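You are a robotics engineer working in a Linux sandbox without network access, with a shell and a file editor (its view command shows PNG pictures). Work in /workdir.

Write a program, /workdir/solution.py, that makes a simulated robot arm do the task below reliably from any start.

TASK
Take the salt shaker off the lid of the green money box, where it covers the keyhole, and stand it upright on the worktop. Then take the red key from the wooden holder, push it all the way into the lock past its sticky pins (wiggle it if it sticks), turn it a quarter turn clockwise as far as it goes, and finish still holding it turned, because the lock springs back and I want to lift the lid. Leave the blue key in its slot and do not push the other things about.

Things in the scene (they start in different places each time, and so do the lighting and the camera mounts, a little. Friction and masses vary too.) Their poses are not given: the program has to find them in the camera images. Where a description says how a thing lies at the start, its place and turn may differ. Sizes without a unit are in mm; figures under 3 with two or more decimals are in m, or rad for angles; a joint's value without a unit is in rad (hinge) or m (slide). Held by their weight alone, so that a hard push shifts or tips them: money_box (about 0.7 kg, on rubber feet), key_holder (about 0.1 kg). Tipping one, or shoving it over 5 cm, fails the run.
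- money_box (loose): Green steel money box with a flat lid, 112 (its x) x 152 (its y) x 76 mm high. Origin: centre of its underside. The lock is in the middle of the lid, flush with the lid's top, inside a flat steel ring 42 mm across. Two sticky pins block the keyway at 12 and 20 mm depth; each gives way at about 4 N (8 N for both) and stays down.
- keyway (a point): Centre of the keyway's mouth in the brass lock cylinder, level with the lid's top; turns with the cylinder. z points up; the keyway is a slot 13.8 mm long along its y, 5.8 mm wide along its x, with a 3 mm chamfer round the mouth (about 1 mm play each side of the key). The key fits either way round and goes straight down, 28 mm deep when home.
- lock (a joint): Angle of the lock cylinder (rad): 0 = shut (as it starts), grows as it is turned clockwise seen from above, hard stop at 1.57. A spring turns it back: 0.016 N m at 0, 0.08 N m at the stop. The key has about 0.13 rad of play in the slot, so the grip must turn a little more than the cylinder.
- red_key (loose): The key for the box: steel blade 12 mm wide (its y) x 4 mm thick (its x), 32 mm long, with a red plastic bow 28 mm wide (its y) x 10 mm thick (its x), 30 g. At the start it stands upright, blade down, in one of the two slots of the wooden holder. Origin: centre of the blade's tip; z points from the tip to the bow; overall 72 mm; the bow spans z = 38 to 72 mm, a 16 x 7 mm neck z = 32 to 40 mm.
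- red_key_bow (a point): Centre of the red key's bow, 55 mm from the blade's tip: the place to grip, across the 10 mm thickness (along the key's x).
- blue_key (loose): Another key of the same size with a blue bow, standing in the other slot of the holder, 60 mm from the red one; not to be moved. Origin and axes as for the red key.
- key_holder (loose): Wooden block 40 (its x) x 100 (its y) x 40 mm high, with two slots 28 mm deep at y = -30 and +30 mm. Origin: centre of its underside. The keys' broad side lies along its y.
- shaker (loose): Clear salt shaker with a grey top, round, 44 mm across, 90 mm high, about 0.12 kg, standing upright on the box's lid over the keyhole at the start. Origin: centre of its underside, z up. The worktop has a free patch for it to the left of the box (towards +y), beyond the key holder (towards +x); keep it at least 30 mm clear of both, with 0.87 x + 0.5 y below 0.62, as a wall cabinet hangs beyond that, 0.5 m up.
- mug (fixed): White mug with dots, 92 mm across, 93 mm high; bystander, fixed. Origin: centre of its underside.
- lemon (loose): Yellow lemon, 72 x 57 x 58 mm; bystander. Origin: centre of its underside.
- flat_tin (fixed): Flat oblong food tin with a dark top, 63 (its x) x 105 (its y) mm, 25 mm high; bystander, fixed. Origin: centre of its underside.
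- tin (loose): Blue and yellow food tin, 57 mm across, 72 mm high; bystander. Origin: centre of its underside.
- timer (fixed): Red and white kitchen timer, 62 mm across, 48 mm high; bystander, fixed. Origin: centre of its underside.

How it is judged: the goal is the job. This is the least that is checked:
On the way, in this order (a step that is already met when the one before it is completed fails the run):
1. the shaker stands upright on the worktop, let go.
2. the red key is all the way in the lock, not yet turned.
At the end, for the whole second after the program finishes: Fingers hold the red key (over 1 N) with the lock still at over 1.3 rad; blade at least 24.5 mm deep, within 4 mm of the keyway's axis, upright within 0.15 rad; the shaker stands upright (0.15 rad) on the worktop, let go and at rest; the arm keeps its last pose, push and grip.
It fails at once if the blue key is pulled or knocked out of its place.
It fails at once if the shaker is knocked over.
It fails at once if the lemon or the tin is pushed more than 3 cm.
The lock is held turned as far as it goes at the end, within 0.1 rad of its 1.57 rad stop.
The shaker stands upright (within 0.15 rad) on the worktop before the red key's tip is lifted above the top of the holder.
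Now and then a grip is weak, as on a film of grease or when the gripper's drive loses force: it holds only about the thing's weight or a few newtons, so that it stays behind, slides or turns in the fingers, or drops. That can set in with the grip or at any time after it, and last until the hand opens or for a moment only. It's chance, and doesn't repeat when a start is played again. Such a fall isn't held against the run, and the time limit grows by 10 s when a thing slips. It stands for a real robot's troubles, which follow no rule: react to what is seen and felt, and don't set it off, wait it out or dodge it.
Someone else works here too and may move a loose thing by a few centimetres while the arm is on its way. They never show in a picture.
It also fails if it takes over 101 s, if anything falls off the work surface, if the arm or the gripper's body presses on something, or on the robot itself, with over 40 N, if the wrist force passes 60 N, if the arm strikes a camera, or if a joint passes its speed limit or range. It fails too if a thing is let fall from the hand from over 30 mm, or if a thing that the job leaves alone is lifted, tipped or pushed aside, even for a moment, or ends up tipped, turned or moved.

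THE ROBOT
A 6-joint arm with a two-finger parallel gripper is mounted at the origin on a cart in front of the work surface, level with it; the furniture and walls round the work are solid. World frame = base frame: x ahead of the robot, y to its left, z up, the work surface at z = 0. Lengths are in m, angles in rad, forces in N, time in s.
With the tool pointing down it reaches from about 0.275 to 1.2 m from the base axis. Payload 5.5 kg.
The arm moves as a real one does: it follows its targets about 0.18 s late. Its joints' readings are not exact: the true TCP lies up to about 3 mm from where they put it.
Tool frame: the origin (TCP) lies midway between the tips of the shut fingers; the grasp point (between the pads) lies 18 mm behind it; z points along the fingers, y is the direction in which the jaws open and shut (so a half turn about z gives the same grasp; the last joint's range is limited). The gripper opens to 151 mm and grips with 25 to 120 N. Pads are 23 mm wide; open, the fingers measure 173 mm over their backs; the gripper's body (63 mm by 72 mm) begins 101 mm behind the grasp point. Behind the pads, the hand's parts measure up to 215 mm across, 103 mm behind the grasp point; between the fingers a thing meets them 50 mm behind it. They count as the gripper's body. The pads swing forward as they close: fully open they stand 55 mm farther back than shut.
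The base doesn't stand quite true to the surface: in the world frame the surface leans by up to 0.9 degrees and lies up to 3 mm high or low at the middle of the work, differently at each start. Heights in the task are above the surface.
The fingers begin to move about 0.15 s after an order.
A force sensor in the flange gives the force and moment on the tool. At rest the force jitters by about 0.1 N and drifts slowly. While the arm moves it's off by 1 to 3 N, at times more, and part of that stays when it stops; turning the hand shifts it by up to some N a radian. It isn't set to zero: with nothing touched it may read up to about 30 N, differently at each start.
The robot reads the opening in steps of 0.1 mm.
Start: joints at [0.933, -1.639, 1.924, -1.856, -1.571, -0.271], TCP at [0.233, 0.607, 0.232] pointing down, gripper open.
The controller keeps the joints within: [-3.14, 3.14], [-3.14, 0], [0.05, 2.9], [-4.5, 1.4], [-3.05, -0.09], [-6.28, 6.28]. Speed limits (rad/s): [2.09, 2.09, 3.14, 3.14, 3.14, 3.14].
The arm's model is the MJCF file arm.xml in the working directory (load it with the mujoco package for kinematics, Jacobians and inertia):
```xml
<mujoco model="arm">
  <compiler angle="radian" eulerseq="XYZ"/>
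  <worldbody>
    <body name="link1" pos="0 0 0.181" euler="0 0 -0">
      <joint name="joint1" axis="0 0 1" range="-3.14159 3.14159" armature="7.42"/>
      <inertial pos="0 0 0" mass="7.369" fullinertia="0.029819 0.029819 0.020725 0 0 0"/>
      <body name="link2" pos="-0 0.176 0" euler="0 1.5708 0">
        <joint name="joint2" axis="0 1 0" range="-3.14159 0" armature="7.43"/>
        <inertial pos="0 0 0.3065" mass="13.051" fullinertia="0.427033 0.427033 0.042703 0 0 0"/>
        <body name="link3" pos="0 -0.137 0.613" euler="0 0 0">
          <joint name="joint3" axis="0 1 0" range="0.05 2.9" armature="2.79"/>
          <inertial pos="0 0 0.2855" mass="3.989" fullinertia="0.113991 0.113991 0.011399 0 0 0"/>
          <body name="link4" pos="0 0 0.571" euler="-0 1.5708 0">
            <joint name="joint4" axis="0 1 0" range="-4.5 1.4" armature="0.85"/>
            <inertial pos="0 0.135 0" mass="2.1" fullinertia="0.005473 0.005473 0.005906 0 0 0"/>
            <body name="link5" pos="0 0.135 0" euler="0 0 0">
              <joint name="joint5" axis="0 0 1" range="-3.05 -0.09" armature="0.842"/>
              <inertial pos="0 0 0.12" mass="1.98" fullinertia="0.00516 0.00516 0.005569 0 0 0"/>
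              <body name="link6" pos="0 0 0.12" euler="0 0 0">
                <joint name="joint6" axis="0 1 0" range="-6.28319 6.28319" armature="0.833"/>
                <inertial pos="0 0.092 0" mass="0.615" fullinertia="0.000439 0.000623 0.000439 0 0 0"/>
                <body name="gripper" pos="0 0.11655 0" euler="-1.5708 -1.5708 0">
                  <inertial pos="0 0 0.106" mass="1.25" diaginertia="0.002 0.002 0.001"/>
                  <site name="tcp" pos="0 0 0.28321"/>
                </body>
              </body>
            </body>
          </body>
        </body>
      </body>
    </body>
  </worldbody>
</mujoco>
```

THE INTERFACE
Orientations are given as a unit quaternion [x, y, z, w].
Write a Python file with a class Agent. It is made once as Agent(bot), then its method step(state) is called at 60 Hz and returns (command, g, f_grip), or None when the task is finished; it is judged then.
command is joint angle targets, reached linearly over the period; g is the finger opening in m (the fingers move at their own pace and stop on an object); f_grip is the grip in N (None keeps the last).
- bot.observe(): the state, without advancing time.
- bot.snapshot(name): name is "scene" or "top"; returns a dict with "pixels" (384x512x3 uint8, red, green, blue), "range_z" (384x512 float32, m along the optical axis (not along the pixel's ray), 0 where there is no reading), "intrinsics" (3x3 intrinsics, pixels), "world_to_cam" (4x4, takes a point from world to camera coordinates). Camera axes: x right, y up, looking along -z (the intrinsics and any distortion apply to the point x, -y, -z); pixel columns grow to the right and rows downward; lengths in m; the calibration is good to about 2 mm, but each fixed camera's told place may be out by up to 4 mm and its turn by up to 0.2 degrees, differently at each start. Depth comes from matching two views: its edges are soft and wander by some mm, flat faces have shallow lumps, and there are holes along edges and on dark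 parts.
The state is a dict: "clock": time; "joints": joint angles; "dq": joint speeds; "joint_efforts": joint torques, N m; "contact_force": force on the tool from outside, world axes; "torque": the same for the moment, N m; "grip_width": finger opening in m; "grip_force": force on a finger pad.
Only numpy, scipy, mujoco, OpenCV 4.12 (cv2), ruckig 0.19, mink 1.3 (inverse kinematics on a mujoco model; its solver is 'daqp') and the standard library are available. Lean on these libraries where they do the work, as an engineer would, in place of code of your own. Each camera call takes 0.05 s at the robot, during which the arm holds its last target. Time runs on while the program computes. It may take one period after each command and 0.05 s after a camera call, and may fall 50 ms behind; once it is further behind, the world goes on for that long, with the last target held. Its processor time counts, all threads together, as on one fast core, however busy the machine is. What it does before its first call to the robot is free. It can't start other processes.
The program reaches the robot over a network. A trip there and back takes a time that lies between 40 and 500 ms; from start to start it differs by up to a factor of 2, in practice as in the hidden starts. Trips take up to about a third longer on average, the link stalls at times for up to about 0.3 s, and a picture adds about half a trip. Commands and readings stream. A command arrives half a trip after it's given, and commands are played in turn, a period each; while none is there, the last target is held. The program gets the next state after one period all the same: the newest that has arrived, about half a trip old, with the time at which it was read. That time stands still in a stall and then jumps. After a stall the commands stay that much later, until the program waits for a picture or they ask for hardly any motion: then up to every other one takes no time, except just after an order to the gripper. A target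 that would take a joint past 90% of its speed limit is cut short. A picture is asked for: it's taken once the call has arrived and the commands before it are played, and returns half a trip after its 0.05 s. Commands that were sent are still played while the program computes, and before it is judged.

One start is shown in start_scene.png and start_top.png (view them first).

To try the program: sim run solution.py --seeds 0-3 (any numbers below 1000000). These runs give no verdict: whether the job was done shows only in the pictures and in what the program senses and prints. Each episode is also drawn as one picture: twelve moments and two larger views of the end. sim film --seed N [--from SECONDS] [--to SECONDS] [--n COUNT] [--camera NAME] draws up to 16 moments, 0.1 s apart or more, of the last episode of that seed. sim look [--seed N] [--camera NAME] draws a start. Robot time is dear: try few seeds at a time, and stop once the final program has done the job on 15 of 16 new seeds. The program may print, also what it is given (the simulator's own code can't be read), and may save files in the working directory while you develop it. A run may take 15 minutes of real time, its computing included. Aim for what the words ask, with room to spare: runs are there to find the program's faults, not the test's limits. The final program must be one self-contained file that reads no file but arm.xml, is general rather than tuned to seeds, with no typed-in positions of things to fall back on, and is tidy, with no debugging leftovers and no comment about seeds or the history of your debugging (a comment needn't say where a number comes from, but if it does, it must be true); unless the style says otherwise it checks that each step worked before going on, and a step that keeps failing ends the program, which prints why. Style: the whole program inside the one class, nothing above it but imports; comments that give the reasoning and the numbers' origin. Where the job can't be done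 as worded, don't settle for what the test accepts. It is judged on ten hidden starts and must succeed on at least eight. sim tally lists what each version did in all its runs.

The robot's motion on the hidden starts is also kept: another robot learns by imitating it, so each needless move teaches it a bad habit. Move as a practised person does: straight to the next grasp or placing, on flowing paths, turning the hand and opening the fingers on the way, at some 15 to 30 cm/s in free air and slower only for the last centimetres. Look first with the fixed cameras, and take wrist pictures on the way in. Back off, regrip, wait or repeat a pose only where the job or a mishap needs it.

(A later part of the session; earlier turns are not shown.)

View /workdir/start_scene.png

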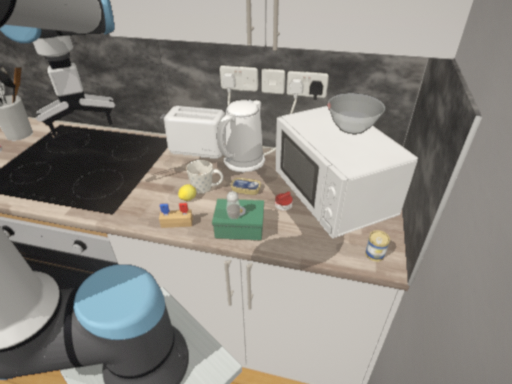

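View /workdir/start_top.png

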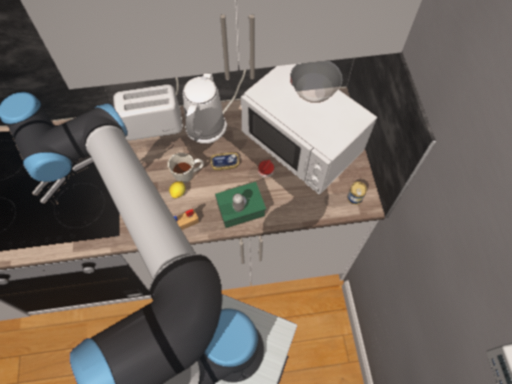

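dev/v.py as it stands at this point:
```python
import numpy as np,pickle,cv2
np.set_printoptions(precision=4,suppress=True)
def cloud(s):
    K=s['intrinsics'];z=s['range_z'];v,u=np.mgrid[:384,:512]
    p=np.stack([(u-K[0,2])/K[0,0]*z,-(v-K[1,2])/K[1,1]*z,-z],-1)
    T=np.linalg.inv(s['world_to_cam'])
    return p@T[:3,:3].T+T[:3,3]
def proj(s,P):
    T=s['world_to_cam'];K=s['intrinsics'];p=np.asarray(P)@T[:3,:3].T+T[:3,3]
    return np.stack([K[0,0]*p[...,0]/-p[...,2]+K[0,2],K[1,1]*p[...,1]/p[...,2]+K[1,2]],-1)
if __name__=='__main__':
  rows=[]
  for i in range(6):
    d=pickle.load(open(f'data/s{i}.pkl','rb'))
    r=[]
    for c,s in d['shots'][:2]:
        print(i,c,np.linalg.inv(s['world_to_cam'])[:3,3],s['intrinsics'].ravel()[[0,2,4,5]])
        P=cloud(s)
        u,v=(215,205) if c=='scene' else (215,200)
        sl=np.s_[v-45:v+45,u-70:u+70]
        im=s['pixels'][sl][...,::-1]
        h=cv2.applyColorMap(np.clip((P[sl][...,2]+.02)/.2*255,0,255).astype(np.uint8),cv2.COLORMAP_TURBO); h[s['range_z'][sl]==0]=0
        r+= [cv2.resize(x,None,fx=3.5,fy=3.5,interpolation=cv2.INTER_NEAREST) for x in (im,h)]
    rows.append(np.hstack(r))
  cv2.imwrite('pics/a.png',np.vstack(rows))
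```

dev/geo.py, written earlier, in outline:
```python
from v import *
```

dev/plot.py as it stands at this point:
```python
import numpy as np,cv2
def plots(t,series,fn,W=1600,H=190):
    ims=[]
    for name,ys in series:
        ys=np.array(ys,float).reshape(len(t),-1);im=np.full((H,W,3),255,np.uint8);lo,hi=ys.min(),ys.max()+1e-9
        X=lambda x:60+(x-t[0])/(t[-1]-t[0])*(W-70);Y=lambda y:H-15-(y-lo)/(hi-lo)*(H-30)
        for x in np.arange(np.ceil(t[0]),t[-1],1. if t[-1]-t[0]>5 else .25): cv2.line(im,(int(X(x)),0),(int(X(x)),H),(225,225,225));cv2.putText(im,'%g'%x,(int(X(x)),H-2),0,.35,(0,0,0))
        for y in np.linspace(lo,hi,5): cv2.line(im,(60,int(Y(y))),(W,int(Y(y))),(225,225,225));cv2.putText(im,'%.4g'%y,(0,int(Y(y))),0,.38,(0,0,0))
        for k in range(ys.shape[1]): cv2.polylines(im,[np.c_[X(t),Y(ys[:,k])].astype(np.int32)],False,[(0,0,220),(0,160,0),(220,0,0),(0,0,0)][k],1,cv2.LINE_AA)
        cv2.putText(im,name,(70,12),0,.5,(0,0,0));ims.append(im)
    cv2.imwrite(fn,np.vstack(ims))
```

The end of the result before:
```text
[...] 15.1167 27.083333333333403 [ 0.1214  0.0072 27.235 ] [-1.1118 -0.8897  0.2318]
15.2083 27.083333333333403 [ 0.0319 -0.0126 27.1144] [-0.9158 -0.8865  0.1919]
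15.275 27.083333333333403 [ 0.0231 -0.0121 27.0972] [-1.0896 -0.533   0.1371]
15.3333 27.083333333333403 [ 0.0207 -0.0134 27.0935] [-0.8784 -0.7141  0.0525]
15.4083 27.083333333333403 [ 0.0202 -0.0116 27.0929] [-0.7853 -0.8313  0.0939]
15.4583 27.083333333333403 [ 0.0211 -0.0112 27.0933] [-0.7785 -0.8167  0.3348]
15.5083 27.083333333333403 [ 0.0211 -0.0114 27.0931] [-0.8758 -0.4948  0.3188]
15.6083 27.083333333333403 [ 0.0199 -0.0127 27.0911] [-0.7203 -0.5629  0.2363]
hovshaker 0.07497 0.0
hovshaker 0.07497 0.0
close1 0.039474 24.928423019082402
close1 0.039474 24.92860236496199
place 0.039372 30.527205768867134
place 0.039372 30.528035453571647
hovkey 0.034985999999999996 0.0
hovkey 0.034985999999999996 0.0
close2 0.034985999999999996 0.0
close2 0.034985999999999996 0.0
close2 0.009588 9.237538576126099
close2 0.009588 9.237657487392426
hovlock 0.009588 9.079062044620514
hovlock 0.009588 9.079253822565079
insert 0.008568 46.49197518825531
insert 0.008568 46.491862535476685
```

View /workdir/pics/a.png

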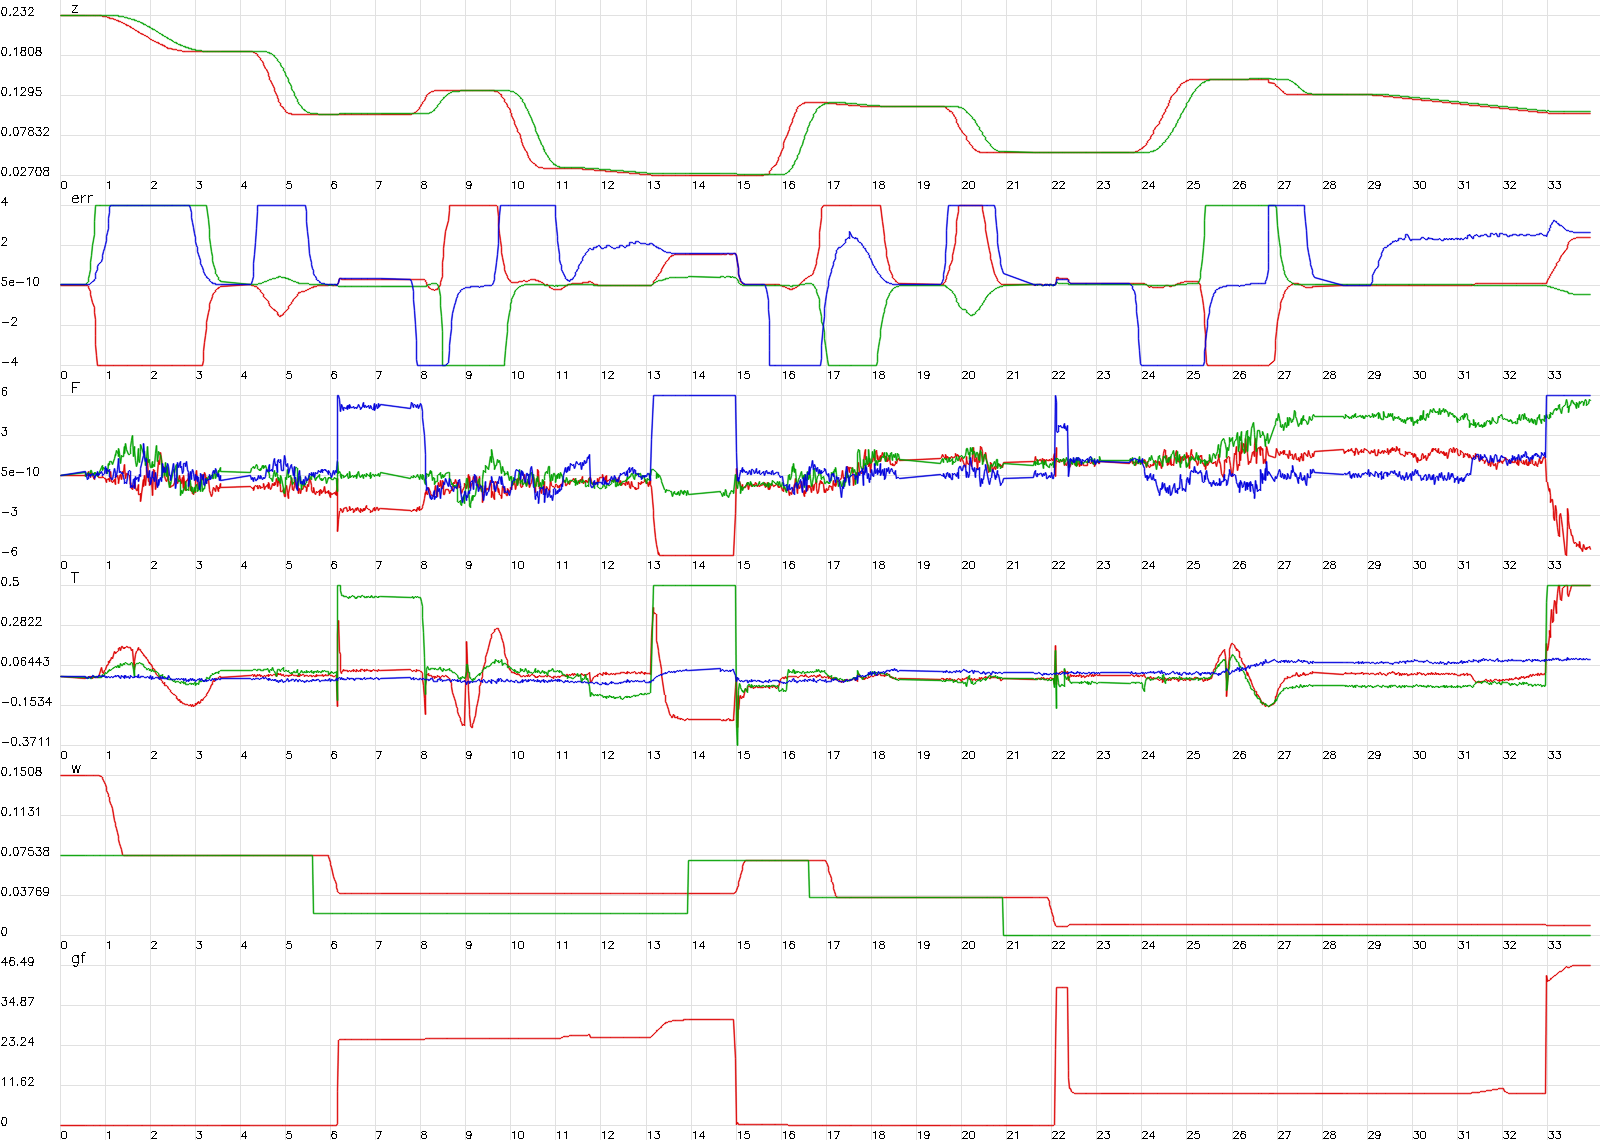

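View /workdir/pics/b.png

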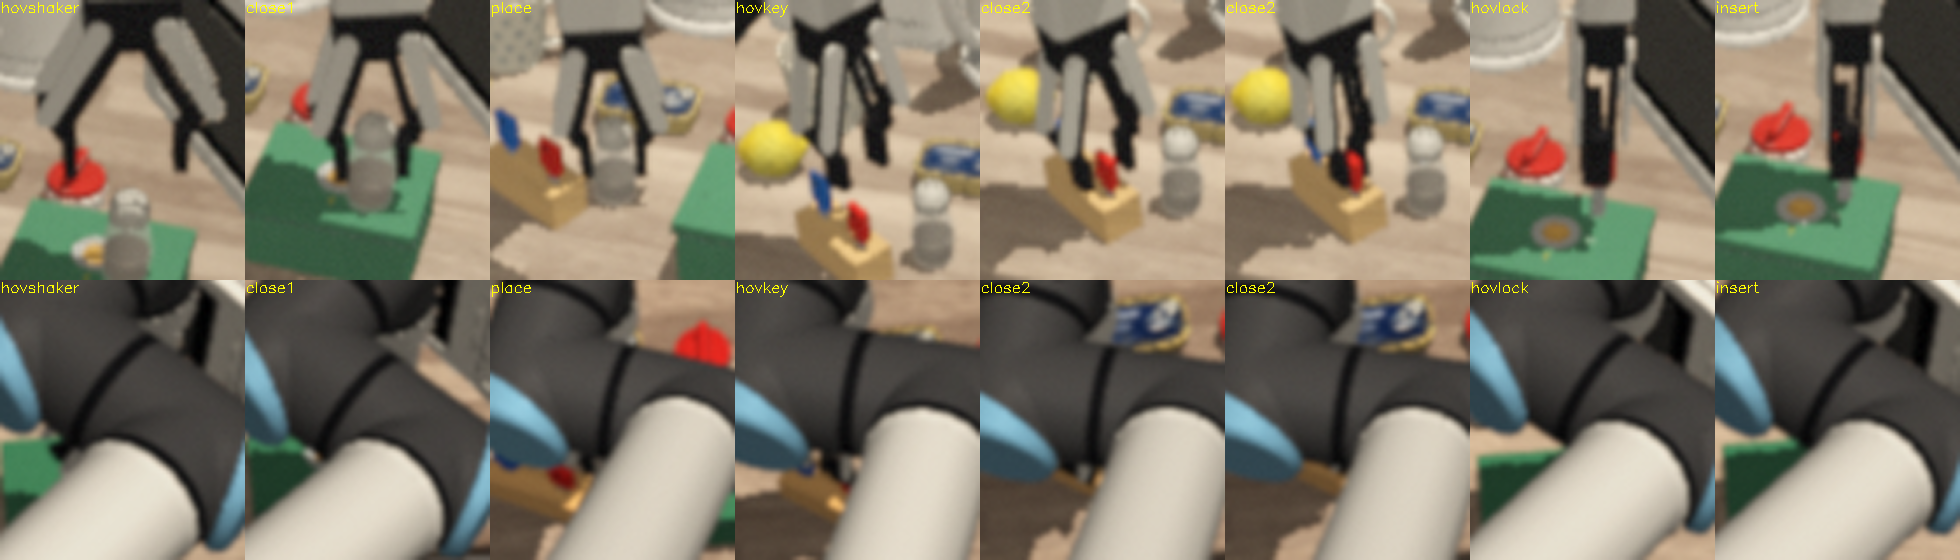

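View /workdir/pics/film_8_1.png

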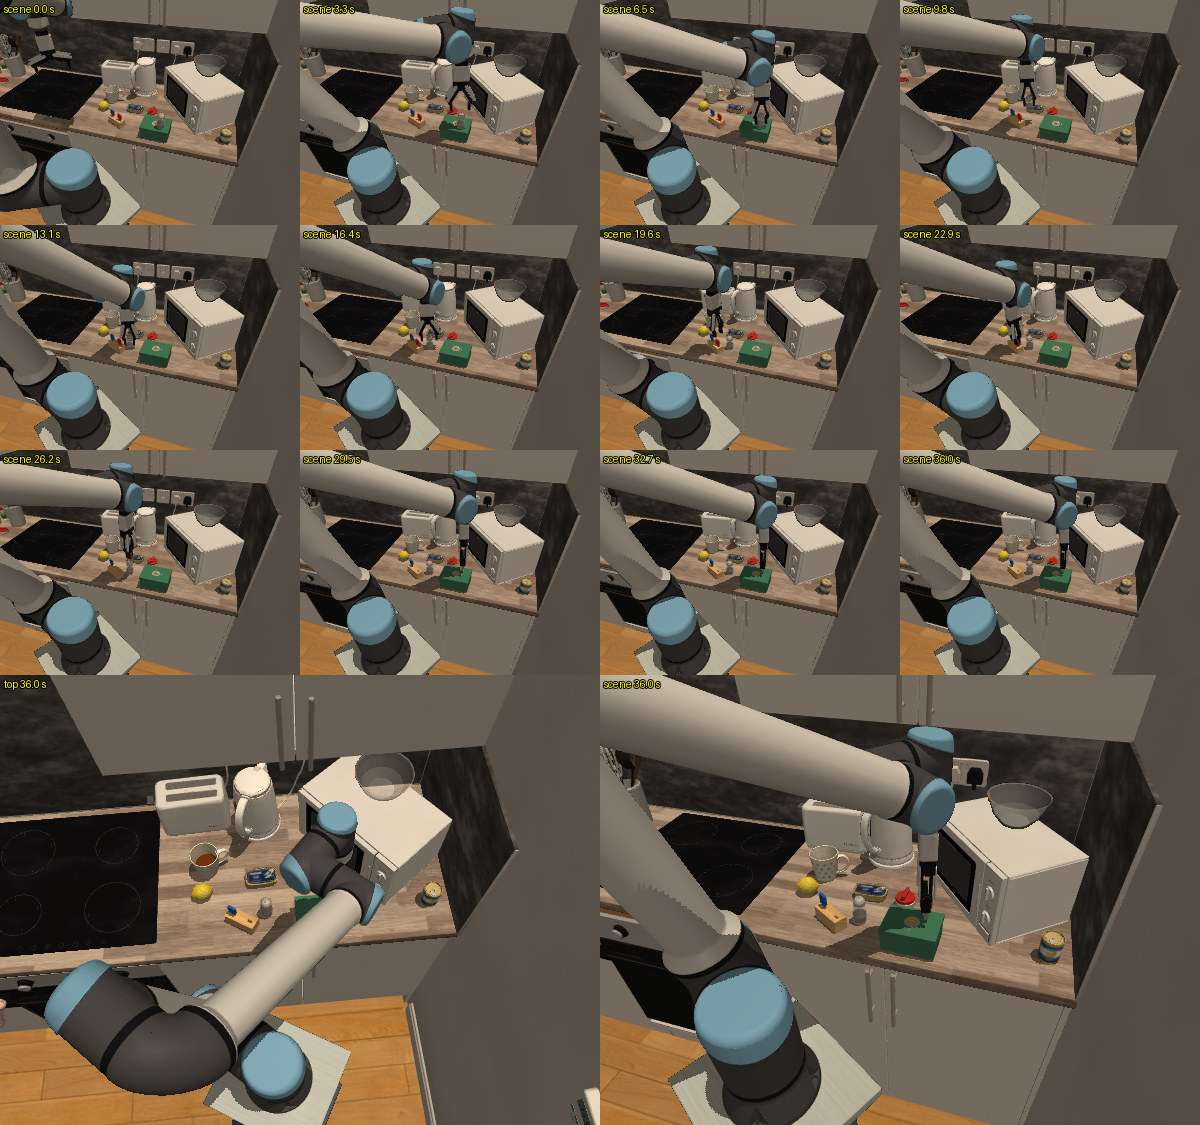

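```bash
cd /workdir; cat > dev/ex2.py <<'E'
from v import *; from geo import plot
d=pickle.load(open('data/ex25496.pkl','rb'))
rows=[[],[]]
for tag,c,s,st,pose in d['shots'][2:]:
    if c!='scene' or tag in('insert',): continue
    P=cloud(s)[s['range_z']>0]-pose[:3];C=s['pixels'][s['range_z']>0][:,::-1]
    j=np.array([np.cos(pose[3]),np.sin(pose[3]),0]);x=np.array([-j[1],j[0],0])
    Q=np.c_[P@x,P@j,P[:,2]];m=(abs(Q[:,0])<.06)&(abs(Q[:,1])<.09)&(Q[:,2]>-.05)&(Q[:,2]<.3)
    rows[0].append(plot(Q[m][:,[1,2]],np.clip(C[m]*1.2+40,0,255),-.08,.08,-.05,.3,.0006,.02))
    m&=(Q[:,2]>.135)&(Q[:,2]<.185)
    rows[1].append(plot(Q[m][:,[1,0]],np.clip(C[m]*1.2+40,0,255),-.08,.08,-.06,.06,.0006,.02))
a=np.vstack([np.hstack(r) for r in rows])
ims=[]
for i in (1,3,4):
  d=pickle.load(open(f'data/s{i}.pkl','rb'))
  for k in (0,2):
    s=d['shots'][k][1];P=cloud(s);u=P[...,0]*.866+.5*P[...,1];w=-.5*P[...,0]+.866*P[...,1]
    m=(abs(P[...,2])<.015)&(u>.41)&(u<.95)&(w>-.6)&(w<.6)&(s['range_z']>0)
    p=P[m]
    for it in range(4):
        A=np.c_[p[:,0],p[:,1],np.ones(len(p))];c=np.linalg.lstsq(A,p[:,2],rcond=None)[0];e=p[:,2]-A@c;p=p[abs(e)<2.5*e.std()]
    print(i,c*1000)
    e=P[...,2]-P[...,0]*c[0]-P[...,1]*c[1]-c[2];m&=abs(e)<.007
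    e=cv2.GaussianBlur(e*m,(0,0),2)/(cv2.GaussianBlur(m*1.,(0,0),2)+1e-6)
    im=cv2.applyColorMap(np.clip(128+e/.004*128,0,255).astype(np.uint8),cv2.COLORMAP_TURBO);im[~m]=0;ims.append(cv2.resize(im[110:280,:420],None,fx=2,fy=2))
cv2.imwrite('pics/a.png',a);cv2.imwrite('pics/b.png',np.vstack([np.hstack(ims[i:i+2]) for i in (0,2,4)]))
E
python dev/ex2.py
```

View /workdir/pics/a.png

View /workdir/pics/b.png

```text
1 [-11.1886   6.6376   0.4183]
1 [-10.7985   6.5326   0.1277]
3 [ 21.9579   8.5721 -12.5781]
3 [ 19.7736   8.1216 -11.2706]
4 [-5.4258  3.2235  9.1824]
4 [-7.0834  2.2587 10.3215]
```

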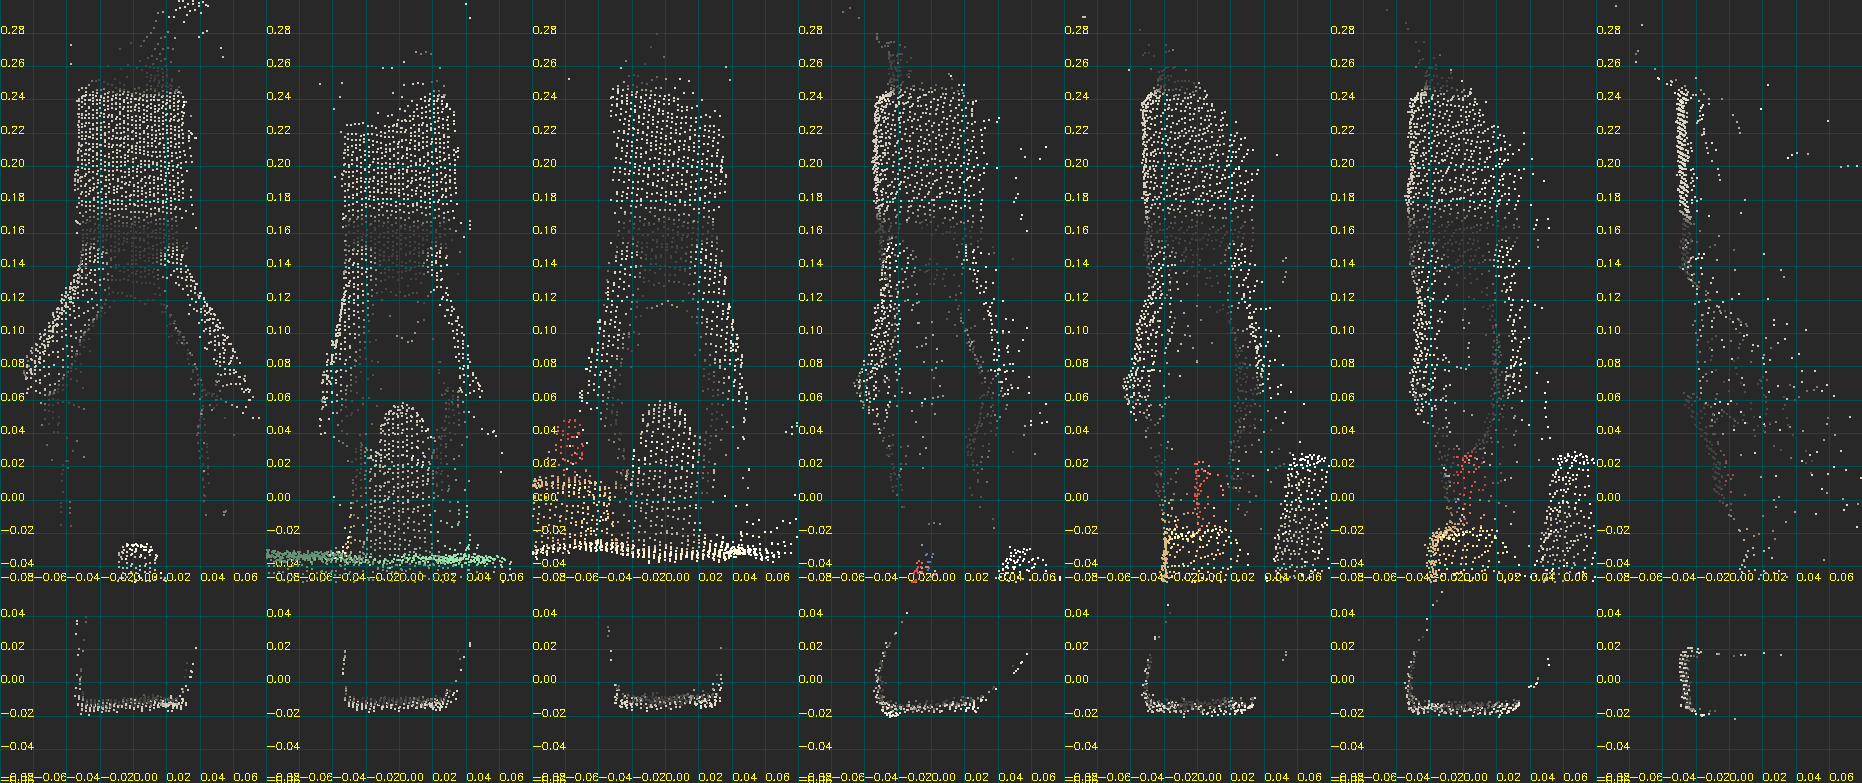

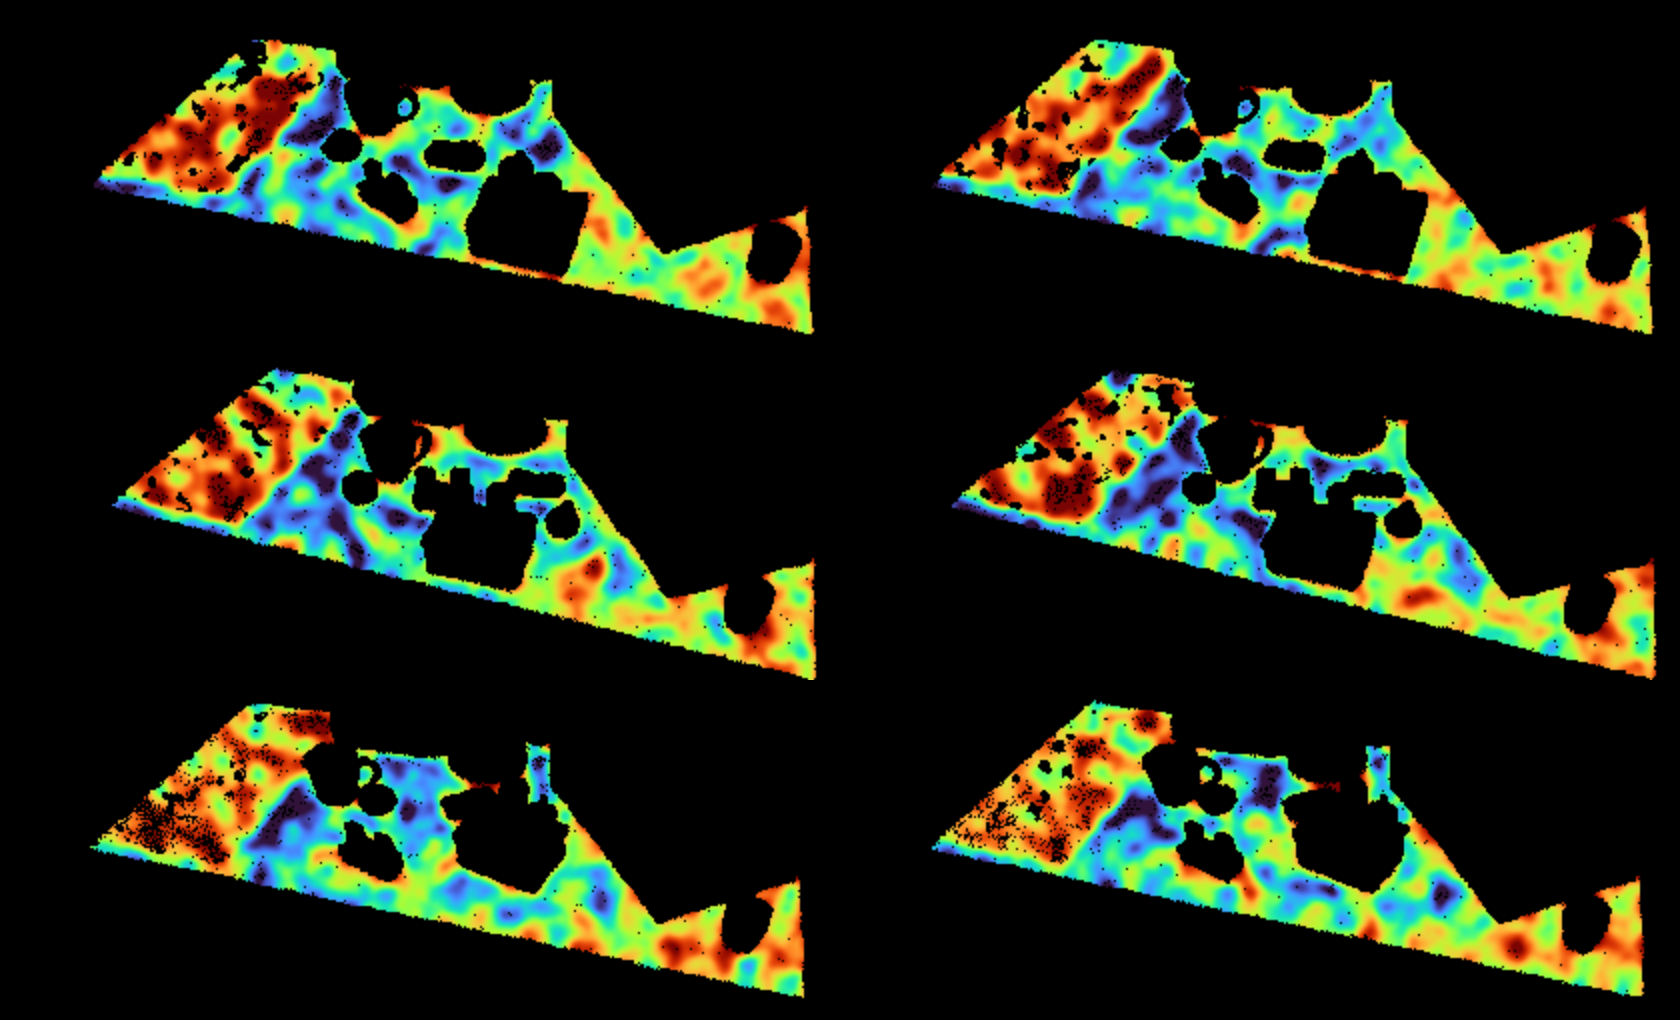

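```bash
cd /workdir; cat > dev/perc.py <<'E'
import itertools
from types import SimpleNamespace

import cv2
import numpy as np
from scipy import ndimage, optimize
from scipy.spatial.transform import Rotation


class Agent:
    BOX = np.array([0.112, 0.152, 0.076])
    RING = 0.021
    KEY_FOOT = 0.012
    SHAKER_R = 0.020
    FINGER = np.array([0.007, 0.023])
    HOUSING = np.array([0.031, 0.020, 0.185, 0.235])
    BLUR = 0.75

    @staticmethod
    def turn(yaw, pitch=0.0):
        return Rotation.from_euler("ZX", [yaw, pitch]).as_matrix()

    @staticmethod
    def nearest(yaw, to):
        return to + (yaw - to + np.pi / 2) % np.pi - np.pi / 2

    def digest(self, shot):
        K, to_world = shot["intrinsics"], np.linalg.inv(shot["world_to_cam"])
        axes, eye = to_world[:3, :3] * [1, -1, -1], to_world[:3, 3]
        row, col = np.indices(shot["range_z"].shape, np.float32)
        rays = np.dstack([col, row, np.ones_like(col)]) @ (axes @ np.linalg.inv(K)).T.astype(np.float32)
        depth = cv2.medianBlur(shot["range_z"], 3)
        depth[shot["range_z"] == 0] = 0
        return SimpleNamespace(rgb=shot["pixels"].astype(np.float32), eye=eye, camera=K @ axes.T, rays=rays, depth=depth,
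                               xyz=eye.astype(np.float32) + rays * depth[..., None])

    @staticmethod
    def project(view, points):
        p = (points - view.eye) @ view.camera.T
        return p[..., :2] / p[..., 2:]

    def lid_pixels(self, view):
        r, g, b = np.moveaxis(view.rgb, 2, 0)
        green = (g > 1.2 * r) & (g > 1.08 * b) & (view.depth > 0) & (abs(view.xyz[..., 2] - 0.05) < 0.05)
        n, labels, stats, _ = cv2.connectedComponentsWithStats(green.astype(np.uint8))
        if n < 2 or stats[1:, 4].max() < 300: return None
        return labels == 1 + stats[1:, 4].argmax()

    def level(self, view, centre):
        r, g, b = np.moveaxis(view.rgb, 2, 0)
        x, y, z = np.moveaxis(view.xyz, 2, 0)
        flat = cv2.erode(((abs(z) < 0.022) & (view.depth > 0) & (r > 50) & (r > 1.05 * b)).astype(np.uint8), np.ones((5, 5))) > 0
        p = view.xyz[flat & (np.hypot(x - centre[0], y - centre[1]) < 0.45)].astype(float)
        A, keep = np.c_[p[:, :2], np.ones(len(p))], slice(None)
        for _ in range(4):
            plane = np.linalg.lstsq(A[keep], p[keep, 2], rcond=None)[0]
            off = p[:, 2] - A @ plane
            keep = abs(off) < 2.5 * off[keep].std()
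        return plane

    def set_plane(self, view, plane):
        view.plane = plane
        view.height = np.where(view.depth > 0, view.xyz @ np.r_[-plane[:2], 1].astype(np.float32) - np.float32(plane[2]), -1)

    @staticmethod
    def above(view, xy, height):
        xy = np.asarray(xy)
        return np.concatenate([xy, (xy @ view.plane[:2] + view.plane[2] + height)[..., None]], -1)

    @staticmethod
    def cast(view, mask, height):
        rays, up = view.rays[mask], np.r_[-view.plane[:2], 1]
        return view.eye[:2] + rays[:, :2] * ((view.plane[2] + height - view.eye @ up) / (rays @ up))[:, None]

    def find_box(self, view):
        green = self.lid_pixels(view)
        if green is None: return None
        lid = green & (abs(view.height - self.BOX[2]) < 0.007)
        xy = self.cast(view, lid, self.BOX[2])
        centre, (a, b), angle = cv2.minAreaRect(xy.astype(np.float32))
        pose = np.r_[centre, np.radians(angle) + (a > b) * np.pi / 2]
        along = np.linspace(-0.9, 0.9, 24)
        one, round_ = np.ones(24), np.linspace(0, 2 * np.pi, 48, endpoint=False)
        ring = np.c_[np.cos(round_), np.sin(round_)]
        outline = np.vstack([np.c_[one, along], np.c_[-one, along], np.c_[along, one], np.c_[along, -one]])
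        normals = np.vstack([np.trunc(outline), ring])
        outline = np.vstack([outline * self.BOX[:2] / 2, ring * self.RING])

        def pixels(p, points=outline):
            return self.project(view, self.above(view, p[:2] + points @ self.turn(p[2])[:2, :2].T, self.BOX[2]))

        for reach in (3.0, 1.5, 1.5):
            at = pixels(pose)
            side = pixels(pose, outline + 1e-3 * normals[:, ::-1] * [1, -1]) - at
            out = side[:, ::-1] * [1, -1] / np.linalg.norm(side, axis=1)[:, None]
            steps = np.arange(-reach - 0.5, reach + 0.55, 0.1)
            grid = (at[:, None] + steps[:, None] * out[:, None]).astype(np.float32)
            profile = cv2.remap(view.rgb, grid[..., 0], grid[..., 1], cv2.INTER_CUBIC)
            slope = ndimage.gaussian_filter1d(np.linalg.norm(profile[:, 10:] - profile[:, :-10], axis=2), 2, mode="nearest")
            best = slope.argmax(1)
            good = (best > 0) & (best < slope.shape[1] - 1) & (slope.max(1) > 6)
            edge = at + steps[best + 5, None] * out
            fit = optimize.least_squares(lambda p: ((pixels(p) - edge) * out).sum(1)[good], pose, loss="cauchy", f_scale=reach / 8, x_scale=[1, 1, 15])
            pose = fit.x
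        self.dbg = (edge, good, fit.fun)
        return pose if (abs(fit.fun) < 0.5).sum() > 50 else None

    def find_shaker(self, view, near, reach, base):
        p = view.xyz[(view.height > base + 0.015) & (view.height < base + 0.095)]
        p = p[np.linalg.norm(p[:, :2] - near, axis=1) < reach]
        h = p @ np.r_[-view.plane[:2], 1] - view.plane[2] - base
        cap = p[h > 0.065, :2]
        if len(cap) < 20: return None
        crowd = (np.linalg.norm(cap[:, None] - cap, axis=2) < 0.018).sum(1)
        centre = cap[crowd.argmax()]
        ahead = (centre - view.eye[:2]) / np.linalg.norm(centre - view.eye[:2])
        axes = np.array([ahead, [-ahead[1], ahead[0]]])
        for _ in range(3):
            q = (p[h < 0.055, :2] - centre) @ axes.T
            q = q[(abs(q[:, 1]) < 0.028) & (abs(q[:, 0]) < 0.035)]
            front = q[abs(q[:, 1]) < 0.012]
            if len(front) < 20: return None
            centre = centre + np.array([np.median(front[:, 0] + np.sqrt(self.SHAKER_R ** 2 - front[:, 1] ** 2)), np.percentile(q[:, 1], [5, 95]).mean()]) @ axes
        return centre

    def spot_keys(self, view):
        r, g, b = np.moveaxis(view.rgb, 2, 0)
        high = (view.height > 0.052) & (view.height < 0.1)
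        blobs = []
        for colour in ((r > 1.7 * g) & (r > 1.7 * b), (b > 1.5 * r) & (b > 1.2 * g)):
            n, labels, stats, _ = cv2.connectedComponentsWithStats((colour & high).astype(np.uint8))
            blobs.append([(stats[i, 4], self.cast(view, labels == i, 0.071).mean(0)) for i in range(1, n) if stats[i, 4] >= 6])
        pairs = [(n * m, red, blue) for (n, red), (m, blue) in itertools.product(*blobs) if abs(np.linalg.norm(red - blue) - 0.06) < 0.015]
        return max(pairs, key=lambda p: p[0])[1:] if pairs else None

    def block(self, origin, axes, low, high):
        corners = np.array(list(itertools.product(*zip(low, high))))
        return origin + corners @ axes.T

    def key_blocks(self, tip, axes):
        return [self.block(tip, axes, (-0.002, -0.006, 0), (0.002, 0.006, 0.032)),
                self.block(tip, axes, (-0.0035, -0.008, 0.032), (0.0035, 0.008, 0.038)),
                self.block(tip, axes, (-0.005, -0.014, 0.038), (0.005, 0.014, 0.072))]

    def finger_blocks(self, view, tcp, axes, width):
        back = 0.08 - np.sqrt(0.08 ** 2 - width ** 2 / 4)
        far = np.sign(axes[:, 0] @ (tcp - view.eye))
        thick, wide = self.FINGER
        return [self.block(tcp, axes, (min(s * width / 2, s * (width / 2 + thick)), -wide / 2, back), (max(s * width / 2, s * (width / 2 + thick)), wide / 2, back + 0.045)) for s in (far, -far)]

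    FACES = np.array([[0, 1, 3, 2], [4, 5, 7, 6], [0, 1, 5, 4], [2, 3, 7, 6], [0, 2, 6, 4], [1, 3, 7, 5]])

    def paint(self, view, blocks, corner, size):
        """blocks: (first label, n labels, corners)"""
        fine = 8
        labels = np.zeros((size[1] * fine, size[0] * fine), np.uint8)
        for paints, corners in blocks:
            px = np.round((((self.project(view, corners) - corner + 0.5) * fine) - 0.5) * 16).astype(np.int32)
            middle = corners[self.FACES].mean(1)
            for i in np.flatnonzero(((middle - corners.mean(0)) * (middle - view.eye)).sum(1) < 0):
                cv2.fillConvexPoly(labels, px[self.FACES[i]], paints[i // 2], shift=4)
        count = max(max(p) for p, _ in blocks) + 1
        cover = np.dstack([cv2.resize(cv2.compare(labels, i, cv2.CMP_EQ), tuple(size), interpolation=cv2.INTER_AREA) for i in range(count)])
        return cv2.GaussianBlur(cover.astype(np.float32) / 255, (0, 0), self.BLUR)

    def match(self, view, model, focus, start, step, spread, rounds=6):
        p, start = np.array(start, float), np.array(start, float)
        for _ in range(rounds):
            px = self.project(view, np.vstack(focus(p)))
            corner = np.floor(px.min(0)).astype(int) - 6
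            size = np.ceil(px.max(0)).astype(int) + 7 - corner
            seen = view.rgb[corner[1]:corner[1] + size[1], corner[0]:corner[0] + size[0]]
            cover = self.paint(view, model(p), corner, size)
            window = self.paint(view, [((1, 1, 1), c) for c in focus(p)], corner, size)[..., 1] > 0.03
            bare = (cover[..., 0] > 0.98).astype(np.float32)
            behind = cv2.GaussianBlur(seen * bare[..., None], (13, 13), 1.2) / (cv2.GaussianBlur(bare, (13, 13), 1.2)[..., None] + 1e-12)
            behind, seen_, c = behind[window], seen[window], cover[window]
            weight = np.ones(len(c))
            for _ in range(2):
                A = c[:, 1:] * weight[:, None]
                colours = np.linalg.solve(A.T @ c[:, 1:] + 0.02 * np.eye(A.shape[1]), A.T @ (seen_ - c[:, :1] * behind))
                error = seen_ - c[:, :1] * behind - c[:, 1:] @ colours
                weight = 1 / (1 + (error ** 2).sum(1) / 20 ** 2)
            J = []
            for d in np.diag(step):
                dc = (self.paint(view, model(p + d), corner, size) - self.paint(view, model(p - d), corner, size))[window] / 2
                J.append((dc[:, :1] * behind + dc[:, 1:] @ colours).ravel())
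            J, w = np.array(J).T, np.repeat(weight, 3) / 20 ** 2
            prior = (np.array(step) / spread) ** 2
            change = np.linalg.solve(J.T * w @ J + np.diag(prior), J.T * w @ error.ravel() - prior * (p - start) / step)
            p += np.clip(1.3 * change, -3, 3) * step
            if abs(change).max() < 0.08: break
        res = np.zeros_like(seen); res[window] = seen_ - error
        self.dbg = (seen, res)
        return p, colours, weight.mean()
E
cat > dev/t1.py <<'E'
from v import *; from perc import Agent; import time
A=Agent(); ims=[]
def tile(x,n=200): 
    k=n/max(x.shape[:2]);y=cv2.resize(np.clip(x[...,::-1],0,255).astype(np.uint8),None,fx=k,fy=k,interpolation=cv2.INTER_NEAREST);o=np.zeros((n,n,3),np.uint8);o[:y.shape[0],:y.shape[1]]=y[:n,:n];return o
def keys(v):
    k=A.spot_keys(v)
    if k is None: return None
    red,blue=k
    def blocks(p):
        d=p[:2]-p[2:];ax=A.turn(np.arctan2(d[0],-d[1]))
        return sorted([(n,A.key_blocks(A.above(v,xy,.012),ax)) for n,xy in ((1,p[:2]),(4,p[2:]))],key=lambda b:-np.linalg.norm(b[1][2][0]-v.eye))
    p,col,q=A.match(v,lambda p:[((n,n+1,n+2),c) for n,b in blocks(p) for c in b[1:]],lambda p:[b[2] for n,b in blocks(p)],np.r_[red,blue],[.001]*4,[.01]*4)
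    d=p[:2]-p[2:];ims.extend([tile(x) for x in A.dbg]);return p[:2]*1000,np.linalg.norm(d)*1000,A.nearest(np.arctan2(d[0],-d[1]),0.4),q,(p-np.r_[red,blue])*1000
if __name__=='__main__':
  for i in range(6):
    d=pickle.load(open(f'data/s{i}.pkl','rb'))
    for c,s in d['shots'][:3]:
        t=time.time();v=A.digest(s);m=A.lid_pixels(v);A.set_plane(v,A.level(v,v.xyz[m].mean(0)));t1=time.time();b=A.find_box(v);t2=time.time();n=(abs(A.dbg[2])<.5).sum()
        sh=A.find_shaker(v,b[:2],.085,.076);t3=time.time();k=keys(v)
        print(i,c,v.plane*1000,b*1000,n,sh*1000,'\n     ',k,np.diff([t,t1,t2,t3,time.time()]))
  while len(ims)%8: ims.append(ims[0]*0)
  cv2.imwrite('pics/a.png',np.vstack([np.hstack(ims[i:i+8]) for i in range(0,len(ims),8)]))
E
python dev/t1.py
```

View /workdir/pics/a.png

```text
0 scene [-1.6867 12.3071  5.7416] [566.7744 137.4958 202.7267] 111 [545.6398 171.5753] 
      (array([347.6366, 357.8909]), np.float64(59.16543809128377), np.float64(0.2234420253546059), np.float64(0.608629783833251), array([ 3.4712, -0.1346,  1.8327, -1.1373])) [0.0429 0.0238 0.0028 0.3739]
0 top [-3.6202  9.5756  8.4212] [570.8452 137.9268 208.964 ] 136 [550.3751 168.9285] 
      (array([350.9195, 360.6348]), np.float64(59.94482874889729), np.float64(0.22052981474859346), np.float64(0.5821159655522182), array([-1.8657, -2.0821, -0.1951, -3.7005])) [0.0276 0.0221 0.0022 0.3295]
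0 scene [-1.4624 12.5194  5.6113] [566.8376 137.5703 202.7201] 113 [547.3317 170.848 ] 
      (array([348.246 , 359.3587]), np.float64(60.95096220596635), np.float64(0.1982629057477352), np.float64(0.600372193750534), array([ 2.5183, -1.5928,  1.8871, -1.0839])) [0.019  0.0216 0.0028 0.3925]
1 scene [-10.5015   2.7248  -0.0848] [489.8465  90.1317 503.9717] 94 [487.547  52.429] 
      (array([389.4958, 272.5129]), np.float64(62.52185490486465), np.float64(0.023876591014392545), np.float64(0.4947799832909398), array([-0.4415, -2.7498,  4.2816,  1.5622])) [0.0212 0.0211 0.0029 0.3876]
1 top [-12.2341   1.7348  10.8072] [478.7633  90.5984 508.8055] 129 [481.4703  52.2376] 
      (array([381.3792, 274.2071]), np.float64(61.08086528997866), np.float64(0.07462915386693458), np.float64(0.5530612500460845), array([-1.1476, -3.9797, -0.9326, -2.2921])) [0.0384 0.0209 0.0025 0.3578]
1 scene [-10.8766   2.4696   0.1294] [489.7261  90.0114 505.3339] 87 [488.3118  53.1271] 
      (array([388.9056, 273.0034]), np.float64(62.666556651359116), np.float64(0.00869088802271678), np.float64(0.48799572900663574), array([-0.3508, -2.2072,  3.6349,  0.4504])) [0.0463 0.0212 0.0025 0.3824]
2 scene [ 6.5795 13.7299 -5.7333] [471.9028 105.7724 259.9972] 103 [475.6156 112.4925] 
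      (array([328.9256, 301.0669]), np.float64(65.03923877770231), np.float64(0.3669872633198472), np.float64(0.487062887875893), array([ 0.6742,  3.4787,  3.2423, -0.6855])) [0.0167 0.0205 0.0024 0.3921]
2 top [ 8.7759 13.8162 -2.0148] [476.8126 102.6109 256.9348] 111 [477.0726 108.8885] 
      (array([334.0393, 293.5276]), np.float64(60.91642342882193), np.float64(0.3694779101956751), np.float64(0.5144883260146474), array([ 0.6962,  1.0912,  0.4978, -2.6137])) [0.0166 0.0191 0.0022 0.2807]
2 scene [ 5.6358 14.4039 -5.2993] [471.9255 105.7183 259.2235] 104 [473.8945 112.9701] 
      (array([328.6344, 300.2599]), np.float64(64.84981175040822), np.float64(0.3707652846544689), np.float64(0.4789447262986623), array([ 0.8842,  3.8433,  2.3602, -1.6193])) [0.016  0.0215 0.0025 0.3949]
3 scene [ 21.2927   3.8523 -12.2096] [451.6637 180.9953 550.5211] 108 [472.7552 153.4042] 
      (array([517.7389, 309.6521]), np.float64(61.17506142286697), np.float64(0.8115305798520378), np.float64(0.5547926030331273), array([2.6872, 1.5965, 0.8537, 0.2535])) [0.0284 0.0348 0.0037 0.3298]
3 top [18.0157  1.4413 -8.8003] [451.0035 179.3382 551.9451] 135 [469.9075 150.0301] 
      (array([517.1358, 311.3484]), np.float64(60.53281242785539), np.float64(0.8383106385695065), np.float64(0.5397457995578613), array([0.5373, 0.5708, 0.4123, 0.0358])) [0.0168 0.0254 0.0021 0.178 ]
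3 scene [ 18.2408   3.2339 -10.5736] [451.5377 180.8289 548.4629] 108 [470.4269 155.2512] 
      (array([517.7805, 310.6741]), np.float64(60.632311378361116), np.float64(0.8293617619359752), np.float64(0.5297060886354021), array([3.0415, 1.0087, 2.6718, 2.0724])) [0.0171 0.0218 0.0024 0.3146]
4 scene [-7.9508 -2.6779 10.6659] [550.7054 186.4979 256.7617] 98 [557.187  185.9228] 
      (array([383.2717, 304.7171]), np.float64(58.61632004256214), np.float64(0.2417784646540162), np.float64(0.6422953634862689), array([ 1.9884, -0.7806,  1.0003, -3.5076])) [0.0204 0.0204 0.0026 0.376 ]
4 top [-9.2139 -1.0843  6.6569] [551.633  184.5772 245.4548] 82 [559.9273 186.6322] 
      (array([384.5448, 306.4964]), np.float64(60.593339628219624), np.float64(0.23912222123684623), np.float64(0.5433033275215237), array([ 0.6751, -1.9616,  0.0998, -2.7652])) [0.0174 0.0267 0.0022 0.3178]
4 scene [-9.5856 -2.9475 11.6044] [550.7255 186.3869 257.5054] 98 [555.7164 186.5565] 
      (array([383.4156, 304.2841]), np.float64(58.69758286517328), np.float64(0.2474439456806956), np.float64(0.651812946316529), array([ 0.6949, -3.316 ,  1.1247, -3.7656])) [0.0177 0.0212 0.0025 0.3745]
5 scene [ 0.0816 12.0557 -5.1099] [525.2084  70.4985 504.2485] 93 [536.4317  46.7132] 
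      (array([456.0705, 350.411 ]), np.float64(59.50764080145902), np.float64(0.8097267605402227), np.float64(0.5660651983949807), array([0.9215, 1.135 , 3.1427, 1.3448])) [0.0162 0.0244 0.0042 0.5076]
5 top [-1.438  10.5042 -6.1298] [521.3677  68.3821 503.0913] 108 [536.5207  47.1796] 
      (array([453.9606, 349.6576]), np.float64(59.85377954369003), np.float64(0.8219622965329241), np.float64(0.5535634084234835), array([ 2.836 ,  1.999 , -1.1172,  0.0005])) [0.0309 0.04   0.0042 0.4438]
5 scene [ 0.7841 11.8931 -5.4023] [525.0336  70.5257 503.9303] 102 [537.211   48.1205] 
      (array([456.0697, 350.5461]), np.float64(59.226398958824916), np.float64(0.8208143310678175), np.float64(0.5587848572068574), array([3.62  , 3.3395, 3.7991, 2.2671])) [0.0174 0.0198 0.0027 0.3196]
```

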